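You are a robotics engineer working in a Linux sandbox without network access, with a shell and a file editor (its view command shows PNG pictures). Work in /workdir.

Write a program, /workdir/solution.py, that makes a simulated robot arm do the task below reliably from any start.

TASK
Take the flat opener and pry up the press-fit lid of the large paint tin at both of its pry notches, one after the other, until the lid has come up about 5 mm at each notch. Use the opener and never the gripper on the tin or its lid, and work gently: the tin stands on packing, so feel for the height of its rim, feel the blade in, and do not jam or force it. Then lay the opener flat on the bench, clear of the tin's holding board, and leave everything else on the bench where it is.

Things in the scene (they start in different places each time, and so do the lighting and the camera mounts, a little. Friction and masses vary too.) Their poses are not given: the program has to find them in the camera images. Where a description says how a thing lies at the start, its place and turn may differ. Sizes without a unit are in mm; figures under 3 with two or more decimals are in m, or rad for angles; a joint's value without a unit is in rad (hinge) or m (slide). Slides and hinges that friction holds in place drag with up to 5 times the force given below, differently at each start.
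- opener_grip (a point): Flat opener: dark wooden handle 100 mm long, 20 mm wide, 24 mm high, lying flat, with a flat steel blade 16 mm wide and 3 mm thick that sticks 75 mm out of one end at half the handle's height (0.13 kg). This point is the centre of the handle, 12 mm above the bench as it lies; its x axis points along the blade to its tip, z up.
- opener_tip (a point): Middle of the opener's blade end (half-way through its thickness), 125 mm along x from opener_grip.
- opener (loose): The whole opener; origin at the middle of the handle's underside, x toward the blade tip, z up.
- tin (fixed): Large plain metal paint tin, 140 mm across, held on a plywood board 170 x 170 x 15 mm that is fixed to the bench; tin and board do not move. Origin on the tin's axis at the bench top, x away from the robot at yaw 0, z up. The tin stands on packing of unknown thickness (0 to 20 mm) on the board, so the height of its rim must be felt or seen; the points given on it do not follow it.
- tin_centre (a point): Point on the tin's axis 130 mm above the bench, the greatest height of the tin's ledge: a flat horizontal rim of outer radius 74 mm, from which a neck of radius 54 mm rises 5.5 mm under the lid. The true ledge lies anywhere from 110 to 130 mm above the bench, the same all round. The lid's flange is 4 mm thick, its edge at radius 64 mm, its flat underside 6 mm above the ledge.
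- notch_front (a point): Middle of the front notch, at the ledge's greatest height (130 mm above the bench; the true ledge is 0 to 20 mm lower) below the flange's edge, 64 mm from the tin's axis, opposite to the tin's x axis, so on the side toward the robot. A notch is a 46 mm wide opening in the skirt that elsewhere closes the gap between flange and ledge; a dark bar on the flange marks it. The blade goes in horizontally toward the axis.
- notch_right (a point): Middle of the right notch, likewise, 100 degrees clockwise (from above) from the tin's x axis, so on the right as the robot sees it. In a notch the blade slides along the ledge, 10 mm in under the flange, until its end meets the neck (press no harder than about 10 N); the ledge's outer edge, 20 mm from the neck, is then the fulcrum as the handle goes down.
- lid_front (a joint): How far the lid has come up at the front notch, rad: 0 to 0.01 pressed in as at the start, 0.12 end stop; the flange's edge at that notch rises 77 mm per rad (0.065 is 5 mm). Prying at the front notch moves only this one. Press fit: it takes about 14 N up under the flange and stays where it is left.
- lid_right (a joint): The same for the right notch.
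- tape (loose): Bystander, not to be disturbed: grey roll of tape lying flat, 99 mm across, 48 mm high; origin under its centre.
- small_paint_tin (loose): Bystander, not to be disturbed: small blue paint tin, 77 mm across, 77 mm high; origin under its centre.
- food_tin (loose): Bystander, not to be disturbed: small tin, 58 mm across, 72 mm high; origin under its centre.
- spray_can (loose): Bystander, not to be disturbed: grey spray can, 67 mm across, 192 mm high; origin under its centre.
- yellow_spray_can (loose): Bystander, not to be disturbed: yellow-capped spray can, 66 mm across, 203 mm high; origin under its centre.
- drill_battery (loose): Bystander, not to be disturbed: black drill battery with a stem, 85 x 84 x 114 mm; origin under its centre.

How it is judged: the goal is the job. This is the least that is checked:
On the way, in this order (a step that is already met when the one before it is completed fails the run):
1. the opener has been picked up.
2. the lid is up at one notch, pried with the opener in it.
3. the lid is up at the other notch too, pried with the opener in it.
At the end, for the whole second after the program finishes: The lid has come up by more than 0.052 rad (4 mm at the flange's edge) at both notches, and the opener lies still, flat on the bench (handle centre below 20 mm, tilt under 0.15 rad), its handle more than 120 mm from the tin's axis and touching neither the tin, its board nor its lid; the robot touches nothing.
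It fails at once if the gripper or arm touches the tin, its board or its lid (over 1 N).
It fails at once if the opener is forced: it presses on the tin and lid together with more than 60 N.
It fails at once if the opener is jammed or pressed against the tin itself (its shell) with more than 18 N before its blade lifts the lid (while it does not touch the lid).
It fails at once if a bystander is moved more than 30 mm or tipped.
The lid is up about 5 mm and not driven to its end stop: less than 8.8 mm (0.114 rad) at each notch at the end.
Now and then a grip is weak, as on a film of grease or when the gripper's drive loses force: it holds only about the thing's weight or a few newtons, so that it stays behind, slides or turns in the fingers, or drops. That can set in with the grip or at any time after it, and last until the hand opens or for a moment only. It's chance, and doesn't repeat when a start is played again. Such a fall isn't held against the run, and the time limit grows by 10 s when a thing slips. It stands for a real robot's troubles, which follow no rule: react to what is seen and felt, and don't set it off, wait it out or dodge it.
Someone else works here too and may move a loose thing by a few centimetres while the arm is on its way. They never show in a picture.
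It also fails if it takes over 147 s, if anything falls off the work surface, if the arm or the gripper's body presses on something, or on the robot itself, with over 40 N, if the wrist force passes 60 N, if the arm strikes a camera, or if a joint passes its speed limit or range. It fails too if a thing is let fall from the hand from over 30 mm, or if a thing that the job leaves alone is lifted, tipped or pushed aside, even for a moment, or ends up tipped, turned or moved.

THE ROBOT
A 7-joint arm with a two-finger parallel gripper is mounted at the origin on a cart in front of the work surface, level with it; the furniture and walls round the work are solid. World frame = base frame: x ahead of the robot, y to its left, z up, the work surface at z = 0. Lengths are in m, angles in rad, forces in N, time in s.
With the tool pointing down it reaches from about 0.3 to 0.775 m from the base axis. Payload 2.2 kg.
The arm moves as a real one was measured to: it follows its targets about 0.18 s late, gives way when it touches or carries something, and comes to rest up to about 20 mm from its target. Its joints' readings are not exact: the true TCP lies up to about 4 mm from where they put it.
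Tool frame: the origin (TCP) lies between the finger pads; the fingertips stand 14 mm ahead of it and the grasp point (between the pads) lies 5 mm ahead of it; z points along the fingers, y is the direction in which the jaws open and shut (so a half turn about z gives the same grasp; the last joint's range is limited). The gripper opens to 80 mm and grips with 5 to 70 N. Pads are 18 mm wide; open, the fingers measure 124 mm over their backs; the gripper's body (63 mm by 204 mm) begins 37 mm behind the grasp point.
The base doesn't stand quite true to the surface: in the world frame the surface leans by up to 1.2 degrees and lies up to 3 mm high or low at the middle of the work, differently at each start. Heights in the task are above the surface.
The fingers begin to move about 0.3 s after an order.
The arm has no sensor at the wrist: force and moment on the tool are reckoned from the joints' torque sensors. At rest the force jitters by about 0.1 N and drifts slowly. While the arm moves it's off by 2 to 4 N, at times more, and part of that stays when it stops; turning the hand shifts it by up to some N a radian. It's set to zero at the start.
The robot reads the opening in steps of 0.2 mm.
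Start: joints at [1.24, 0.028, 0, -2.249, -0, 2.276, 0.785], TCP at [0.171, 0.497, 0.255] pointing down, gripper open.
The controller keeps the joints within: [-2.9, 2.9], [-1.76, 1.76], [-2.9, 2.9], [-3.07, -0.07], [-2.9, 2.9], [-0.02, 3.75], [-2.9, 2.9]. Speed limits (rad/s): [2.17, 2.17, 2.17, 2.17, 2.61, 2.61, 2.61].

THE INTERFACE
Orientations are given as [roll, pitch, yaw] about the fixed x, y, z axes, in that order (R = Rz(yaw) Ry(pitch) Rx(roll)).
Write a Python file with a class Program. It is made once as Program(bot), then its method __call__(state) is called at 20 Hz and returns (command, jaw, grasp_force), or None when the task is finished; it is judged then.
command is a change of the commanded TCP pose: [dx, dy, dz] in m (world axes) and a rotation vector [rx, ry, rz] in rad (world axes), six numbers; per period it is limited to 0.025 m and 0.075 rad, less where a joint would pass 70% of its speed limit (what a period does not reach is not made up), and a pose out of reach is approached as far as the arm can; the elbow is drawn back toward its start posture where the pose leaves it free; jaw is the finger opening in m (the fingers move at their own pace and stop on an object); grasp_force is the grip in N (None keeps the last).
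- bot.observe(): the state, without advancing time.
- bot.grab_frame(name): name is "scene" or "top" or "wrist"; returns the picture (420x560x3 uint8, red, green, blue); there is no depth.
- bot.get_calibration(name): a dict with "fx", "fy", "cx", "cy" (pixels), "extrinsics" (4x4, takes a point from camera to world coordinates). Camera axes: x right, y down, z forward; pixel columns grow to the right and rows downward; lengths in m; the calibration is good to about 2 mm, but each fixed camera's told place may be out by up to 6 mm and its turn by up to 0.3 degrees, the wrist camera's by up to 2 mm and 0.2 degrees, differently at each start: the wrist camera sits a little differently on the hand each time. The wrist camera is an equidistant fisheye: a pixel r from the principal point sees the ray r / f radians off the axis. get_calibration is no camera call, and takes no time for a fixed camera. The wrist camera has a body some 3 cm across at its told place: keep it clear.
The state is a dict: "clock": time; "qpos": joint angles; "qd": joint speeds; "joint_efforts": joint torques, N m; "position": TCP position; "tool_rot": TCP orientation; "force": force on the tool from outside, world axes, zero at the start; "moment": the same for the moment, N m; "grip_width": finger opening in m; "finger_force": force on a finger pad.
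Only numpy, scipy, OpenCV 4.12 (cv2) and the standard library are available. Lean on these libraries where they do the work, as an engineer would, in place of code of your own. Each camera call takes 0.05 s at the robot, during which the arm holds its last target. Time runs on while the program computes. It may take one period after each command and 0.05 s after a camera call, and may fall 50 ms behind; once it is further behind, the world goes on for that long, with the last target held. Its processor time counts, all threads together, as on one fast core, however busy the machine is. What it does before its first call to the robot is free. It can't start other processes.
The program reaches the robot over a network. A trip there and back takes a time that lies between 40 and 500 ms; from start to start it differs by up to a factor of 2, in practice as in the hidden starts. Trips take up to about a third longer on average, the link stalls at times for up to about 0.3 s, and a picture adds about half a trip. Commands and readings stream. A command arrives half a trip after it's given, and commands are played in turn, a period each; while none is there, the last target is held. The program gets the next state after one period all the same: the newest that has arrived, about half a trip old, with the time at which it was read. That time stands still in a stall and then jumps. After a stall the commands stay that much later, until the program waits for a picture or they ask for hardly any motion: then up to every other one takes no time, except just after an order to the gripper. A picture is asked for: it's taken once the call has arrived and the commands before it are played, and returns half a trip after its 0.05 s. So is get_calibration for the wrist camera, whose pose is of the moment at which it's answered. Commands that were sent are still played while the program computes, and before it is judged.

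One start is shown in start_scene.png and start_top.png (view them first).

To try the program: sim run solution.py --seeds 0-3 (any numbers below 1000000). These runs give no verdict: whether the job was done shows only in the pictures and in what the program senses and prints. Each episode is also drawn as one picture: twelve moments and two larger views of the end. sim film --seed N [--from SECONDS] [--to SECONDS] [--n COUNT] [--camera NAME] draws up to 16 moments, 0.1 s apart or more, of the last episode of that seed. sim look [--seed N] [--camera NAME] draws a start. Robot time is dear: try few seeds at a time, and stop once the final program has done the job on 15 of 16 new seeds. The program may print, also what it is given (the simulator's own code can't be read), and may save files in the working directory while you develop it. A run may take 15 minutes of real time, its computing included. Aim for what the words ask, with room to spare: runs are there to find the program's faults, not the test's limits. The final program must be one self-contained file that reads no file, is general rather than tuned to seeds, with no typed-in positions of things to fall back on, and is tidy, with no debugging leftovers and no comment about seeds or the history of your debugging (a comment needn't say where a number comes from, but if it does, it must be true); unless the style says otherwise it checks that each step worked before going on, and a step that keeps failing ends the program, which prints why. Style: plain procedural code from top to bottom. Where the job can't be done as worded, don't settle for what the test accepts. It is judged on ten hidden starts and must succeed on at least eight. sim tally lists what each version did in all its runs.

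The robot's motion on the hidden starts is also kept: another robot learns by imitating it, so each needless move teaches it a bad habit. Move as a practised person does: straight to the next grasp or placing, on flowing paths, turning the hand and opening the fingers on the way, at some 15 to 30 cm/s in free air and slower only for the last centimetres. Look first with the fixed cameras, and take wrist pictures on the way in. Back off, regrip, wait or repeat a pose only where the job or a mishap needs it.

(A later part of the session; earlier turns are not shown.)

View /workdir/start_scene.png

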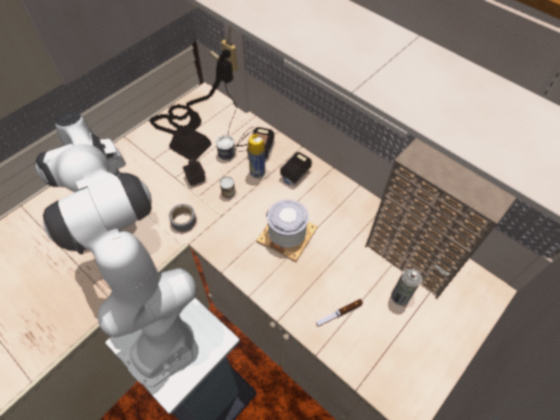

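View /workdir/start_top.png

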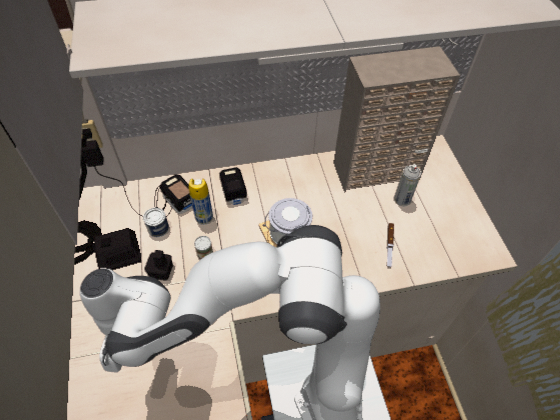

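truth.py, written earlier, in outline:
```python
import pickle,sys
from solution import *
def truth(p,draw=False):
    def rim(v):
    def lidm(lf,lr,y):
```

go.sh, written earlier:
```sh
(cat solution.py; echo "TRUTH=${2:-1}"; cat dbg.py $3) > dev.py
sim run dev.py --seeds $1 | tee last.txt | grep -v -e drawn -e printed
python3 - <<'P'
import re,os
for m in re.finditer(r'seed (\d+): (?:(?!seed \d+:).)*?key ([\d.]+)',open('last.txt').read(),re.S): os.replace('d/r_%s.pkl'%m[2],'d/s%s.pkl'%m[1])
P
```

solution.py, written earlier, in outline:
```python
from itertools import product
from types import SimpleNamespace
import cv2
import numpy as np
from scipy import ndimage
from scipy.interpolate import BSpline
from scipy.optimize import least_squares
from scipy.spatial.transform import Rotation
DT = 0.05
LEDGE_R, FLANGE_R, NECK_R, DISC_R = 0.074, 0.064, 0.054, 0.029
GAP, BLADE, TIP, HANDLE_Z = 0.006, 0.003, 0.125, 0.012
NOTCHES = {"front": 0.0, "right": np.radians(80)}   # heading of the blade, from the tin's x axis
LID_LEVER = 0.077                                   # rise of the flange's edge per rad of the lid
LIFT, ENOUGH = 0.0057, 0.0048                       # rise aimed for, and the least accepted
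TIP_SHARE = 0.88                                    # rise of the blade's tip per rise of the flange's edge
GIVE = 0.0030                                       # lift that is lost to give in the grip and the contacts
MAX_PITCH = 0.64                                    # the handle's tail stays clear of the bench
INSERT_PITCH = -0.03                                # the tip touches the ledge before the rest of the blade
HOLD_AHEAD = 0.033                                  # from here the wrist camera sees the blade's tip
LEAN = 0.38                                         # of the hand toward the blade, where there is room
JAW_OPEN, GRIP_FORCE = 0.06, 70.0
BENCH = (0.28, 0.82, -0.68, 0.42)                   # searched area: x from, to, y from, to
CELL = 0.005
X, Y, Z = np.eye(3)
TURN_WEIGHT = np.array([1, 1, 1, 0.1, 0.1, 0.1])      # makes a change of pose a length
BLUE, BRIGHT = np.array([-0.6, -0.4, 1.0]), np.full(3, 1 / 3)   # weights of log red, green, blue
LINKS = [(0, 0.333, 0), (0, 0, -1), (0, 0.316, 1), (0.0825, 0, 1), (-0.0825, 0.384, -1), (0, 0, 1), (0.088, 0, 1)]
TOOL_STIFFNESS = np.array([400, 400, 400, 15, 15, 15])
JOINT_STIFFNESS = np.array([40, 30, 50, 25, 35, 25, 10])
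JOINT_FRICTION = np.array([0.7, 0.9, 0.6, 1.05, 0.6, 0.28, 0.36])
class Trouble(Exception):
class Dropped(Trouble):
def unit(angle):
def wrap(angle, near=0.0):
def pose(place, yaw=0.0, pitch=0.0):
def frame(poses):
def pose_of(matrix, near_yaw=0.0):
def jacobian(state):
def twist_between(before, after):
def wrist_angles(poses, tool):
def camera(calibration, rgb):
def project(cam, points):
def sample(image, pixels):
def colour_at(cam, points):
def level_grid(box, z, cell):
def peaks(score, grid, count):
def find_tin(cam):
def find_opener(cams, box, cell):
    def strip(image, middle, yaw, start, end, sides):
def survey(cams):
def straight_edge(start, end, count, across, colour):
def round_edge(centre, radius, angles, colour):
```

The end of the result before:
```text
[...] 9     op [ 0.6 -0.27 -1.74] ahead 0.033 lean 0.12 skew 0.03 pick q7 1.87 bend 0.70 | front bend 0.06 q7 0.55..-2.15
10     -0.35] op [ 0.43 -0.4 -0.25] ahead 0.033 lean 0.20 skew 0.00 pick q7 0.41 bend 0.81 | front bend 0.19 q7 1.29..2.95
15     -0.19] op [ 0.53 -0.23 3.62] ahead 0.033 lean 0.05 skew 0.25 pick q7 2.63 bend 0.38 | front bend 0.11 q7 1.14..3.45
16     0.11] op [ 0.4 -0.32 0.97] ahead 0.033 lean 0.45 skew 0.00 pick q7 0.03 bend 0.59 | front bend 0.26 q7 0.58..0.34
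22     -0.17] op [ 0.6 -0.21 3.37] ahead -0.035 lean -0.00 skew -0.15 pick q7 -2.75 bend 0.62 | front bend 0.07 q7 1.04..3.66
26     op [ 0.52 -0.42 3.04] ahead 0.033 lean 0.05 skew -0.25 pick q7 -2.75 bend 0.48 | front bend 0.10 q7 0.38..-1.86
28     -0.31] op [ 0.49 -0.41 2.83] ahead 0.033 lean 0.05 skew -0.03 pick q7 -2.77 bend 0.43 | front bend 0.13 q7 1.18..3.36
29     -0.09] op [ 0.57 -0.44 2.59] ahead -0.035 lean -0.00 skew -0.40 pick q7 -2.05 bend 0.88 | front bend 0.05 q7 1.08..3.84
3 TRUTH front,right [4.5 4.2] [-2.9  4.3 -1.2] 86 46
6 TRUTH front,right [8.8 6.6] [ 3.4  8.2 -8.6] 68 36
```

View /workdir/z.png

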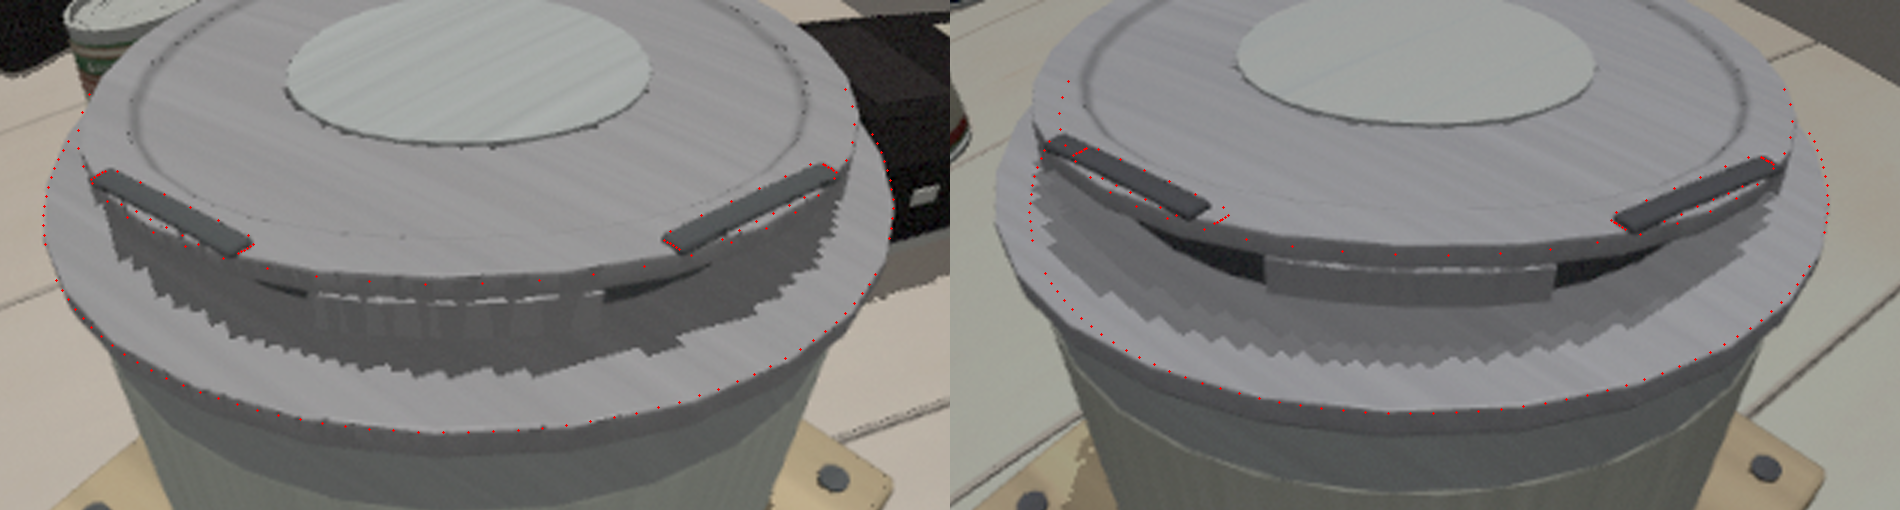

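```bash
cd /workdir && cat > zero.py <<'E'

def look_for_opener(arm,w,slope):
    yield from travel(arm,w,pose(w.tin[:3]-.15*unit(w.tin[3]+.7)+.1*Z,w.tin[3]+.7))
    yield from truth(arm,w,'after')
    raise SystemError
E
mkdir -p d/old; cp d/s3.pkl d/s103.pkl; cp d/s6.pkl d/s106.pkl; sh go.sh 3,6,17 1 zero.py | grep seed
python3 - <<'E'
t=open('/workdir/truth.py').read()
a=t.index("    best=None");b=t.index("    def lidm")
t=t[:a]+'''    G=np.array(list(product(np.arange(-.012,.0121,.001),repeat=3)));E=rim(p['tin'][:3])
    pts=(G[:,None]+E[:,:3]);d=colour_at(cam,pts+.0012*E[:,6:9])-colour_at(cam,pts-.0012*E[:,6:9])
    sc=np.clip((d*E[:,9:]).sum(-1)+.3*np.abs(d.mean(-1))*(E[:,9]<0),0,.15).sum(1)
    c,m=fit_edges(cam,rim,p['tin'][:3]+G[sc.argmax()],[.003]*3,(5,3))
'''+t[b:]
open('/workdir/truth.py','w').write(t)
E
python3 truth.py 3 6 17 103 106
```

View /workdir/z.png

```text
seed 3: ran (11.02 s, 0.24 s of it while the program computed)
seed 6: ran (9.97 s, 0.24 s of it while the program computed)
seed 17: ran (10.32 s, 0.23 s of it while the program computed)
3 TRUTH front,right [ 0.3 -1.8] [ 0.8  0.2 -1.5] 84 48
6 TRUTH front,right [-1.2  0.9] [  3.2  -2.5 -10.4] 69 35
17 TRUTH front,right [0.7 2.1] [ 5.4 -5.4 -3.7] 64 25
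103 TRUTH front,right [4.6 4.2] [-2.9  4.3 -1.2] 85 46
106 TRUTH front,right [8.7 6.6] [ 3.6  8.3 -8.8] 70 36
```

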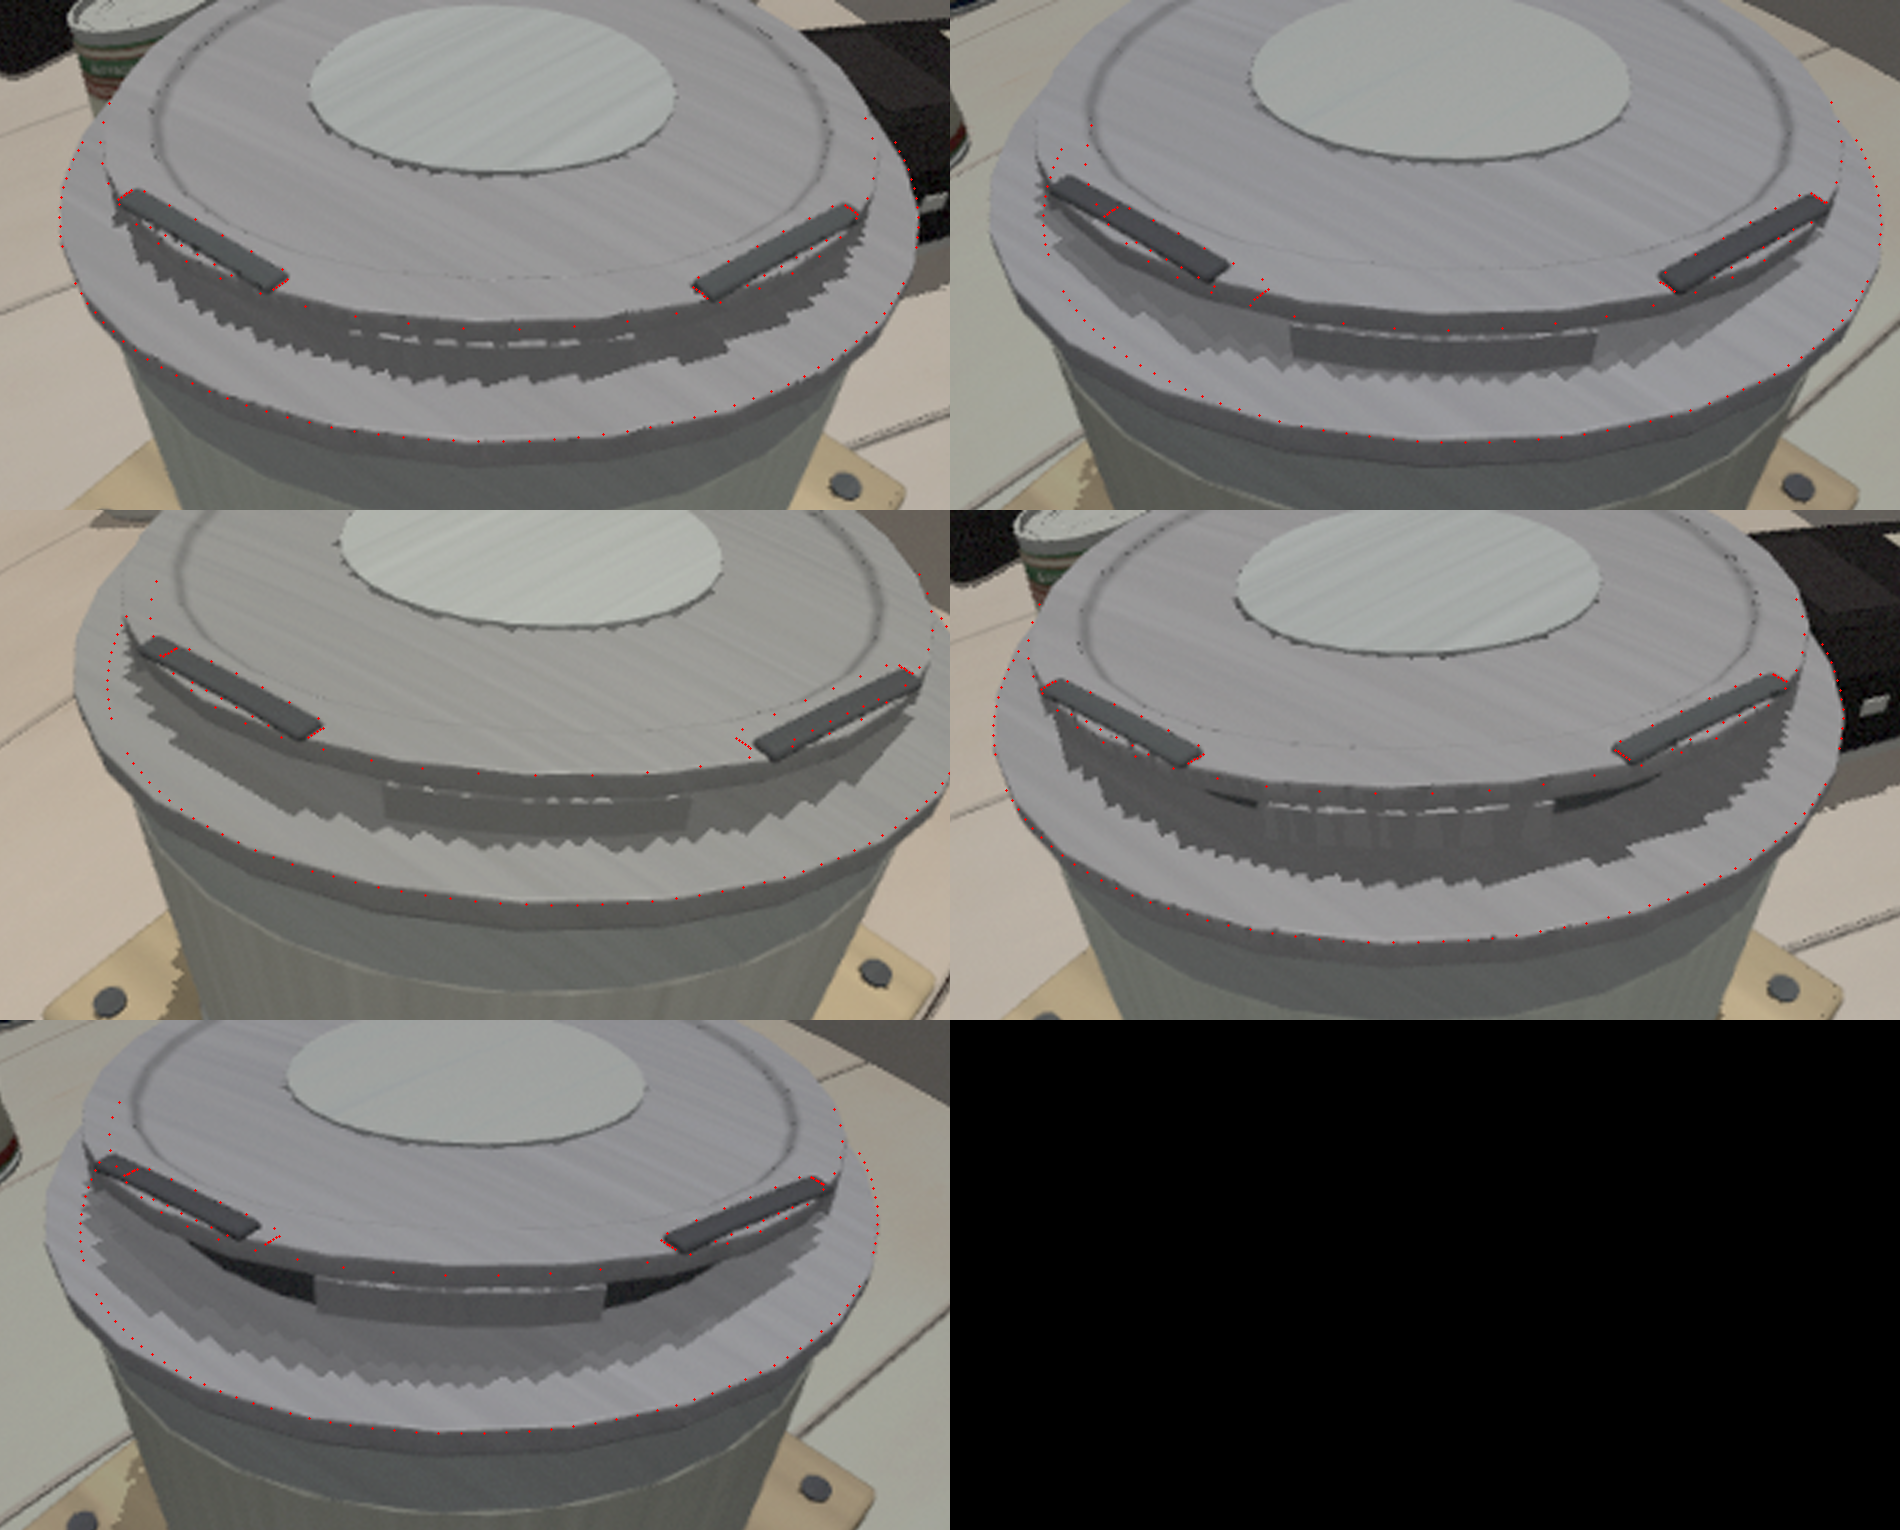

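```bash
cd /workdir && cat > truth.py <<'E'
import pickle,sys
from solution import *
np.set_printoptions(precision=1,suppress=True,linewidth=220)
def poly(z,R,ang,col):
    n=2*np.pi/28;e=round_edge(z*Z,R,ang,col);e[:,:2]*=(np.cos(n/2)/np.cos((ang%n)-n/2))[:,None];return e
def truth(p):
    cam=camera(p['cal'],p['im']);yaw=p['tin'][3];eye=cam['extrinsics'][:3,3]
    h=np.arctan2(*(p['tin'][:2]-eye[:2])[::-1])+np.pi-yaw
    blue=cv2.GaussianBlur((cam['log']@BLUE).astype('f4'),(0,0),.7)
    st=np.median(sample(blue,project(cam,p['tin'][:3]+.015*Z+.042*unit(np.linspace(0,6.2,40))[None])));be=np.median(blue[230:280,60:500])
    S=np.clip((blue-be)/(st-be)*1.4-.1,0,1)
    side=dict(cam,log=(S[...,None]*np.ones(3)*.4).astype('f4'))
    both=dict(cam)
    A=poly(0,LEDGE_R,h+np.linspace(-.95,.95,50),BRIGHT);B=poly(0,LEDGE_R,h+np.r_[np.linspace(1.2,1.6,12),-np.linspace(1.2,1.6,12)],BRIGHT)
    G=np.array(list(product(np.arange(-.012,.0121,.001),repeat=3)));sc=0
    for c_,E in ((cam,A),(side,B)):
        E=placed(E,frame(p['tin']));pts=G[:,None]+E[:,:3];d=(colour_at(c_,pts+.0012*E[:,6:9])-colour_at(c_,pts-.0012*E[:,6:9])).mean(-1)
        sc=sc+np.clip(d,0,.2).mean(1)
    c=p['tin'][:3]+G[sc.argmax()]
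    def lidm(lf,lr):
        pts=np.array([-FLANGE_R*unit(0),-FLANGE_R*unit(1.396),FLANGE_R*unit(.698)])+GAP*Z
        n=np.linalg.solve(np.c_[pts[:,:2],np.ones(3)],[lf,lr,0])
        M=np.eye(4);M[:3,:3]=Rotation.from_rotvec([n[1],-n[0],0]).as_matrix();M[:3,3]=pts[2]-M[:3,:3]@pts[2];return M
    e=BAR_EDGES[:18].copy();e[:6,2]=e[6:12,2]=.011
    Lid=np.vstack([placed(e,frame(pose([0,0,0],a))) for a in (0,1.396)]+[poly(.010,FLANGE_R,h+np.linspace(-.35,.35,14),BRIGHT)])
    def model(v):
        T=frame(v[:6]);return placed(A,T),placed(B,T),placed(Lid,T@lidm(*v[6:]))
    G=[np.r_[c,y,0,0,a,b] for a,b,y in product(np.arange(-.001,.0101,.001),np.arange(-.001,.0101,.001),yaw+np.linspace(-.1,.1,11))]
    E=np.array([model(g)[2][:36] for g in G]);o,i=(colour_at(cam,E[...,:3]+d*E[...,6:9]).mean(-1) for d in (.001,-.001))
    v=G[np.clip(o-i,0,.2).sum(1).argmax()];v0=v.copy();sp=np.array([.004]*3+[.05,.015,.015,.004,.004])
    for reach in (6,4,3,3):
        F=[seek_edges(c_,E,reach) for c_,E in zip((cam,side,cam),model(v))];f,n,w=(np.concatenate(x) for x in zip(*F))
        miss=lambda v:((project(cam,np.vstack(model(v))[:,:3])-f)*n).sum(1)
        v=v0+sp*least_squares(lambda x:np.r_[w*miss(v0+sp*x)/.5,x],(v-v0)/sp,loss='soft_l1').x
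    im=cv2.resize((255*(p['im']/255.)**.7).astype('u1'),None,fx=3,fy=3,interpolation=cv2.INTER_CUBIC)
    for q in project(cam,np.vstack(model(v))[:,:3]): cv2.circle(im,tuple((q*3+1).round().astype(int)),1,(255,0,0),-1)
    return v[6:]*1e3,(v[:3]-p['tin'][:3])*1e3,np.degrees(v[4:6]),((w>.3)&(abs(miss(v))<1)).sum(),im[:510,350:1300]
if __name__=='__main__':
    ims=[]
    for s in sys.argv[1:]:
        p=pickle.load(open('d/s%s.pkl'%s,'rb'))[1][-1]
        if p['tag']!='after': print(s,'none');continue
        r=truth(p);print(s,'TRUTH front,right',*r[:4]);ims.append(r[4])
    if len(ims)%2: ims.append(0*ims[0])
    cv2.imwrite('z.png',np.vstack([np.hstack(ims[i:i+2]) for i in range(0,len(ims),2)])[...,::-1])
E
python3 truth.py 3 6 17 103 106
```

View /workdir/z.png

```text
3 TRUTH front,right [-0.2 -0.4] [ 1.3  0.  -1. ] [-0.2  0.9] 92
6 TRUTH front,right [-0.3 -0.1] [-4.6 -5.2 -2.5] [-2.7  1.5] 110
17 TRUTH front,right [-0.3  0. ] [ 0.8 -6.3  1.6] [-1.6  2. ] 108
103 TRUTH front,right [4.  5.1] [-2.3  4.  -0.3] [0.2 0.8] 93
106 TRUTH front,right [7.3 6.3] [-1.8  6.  -3.1] [-2.3  1.7] 113
```

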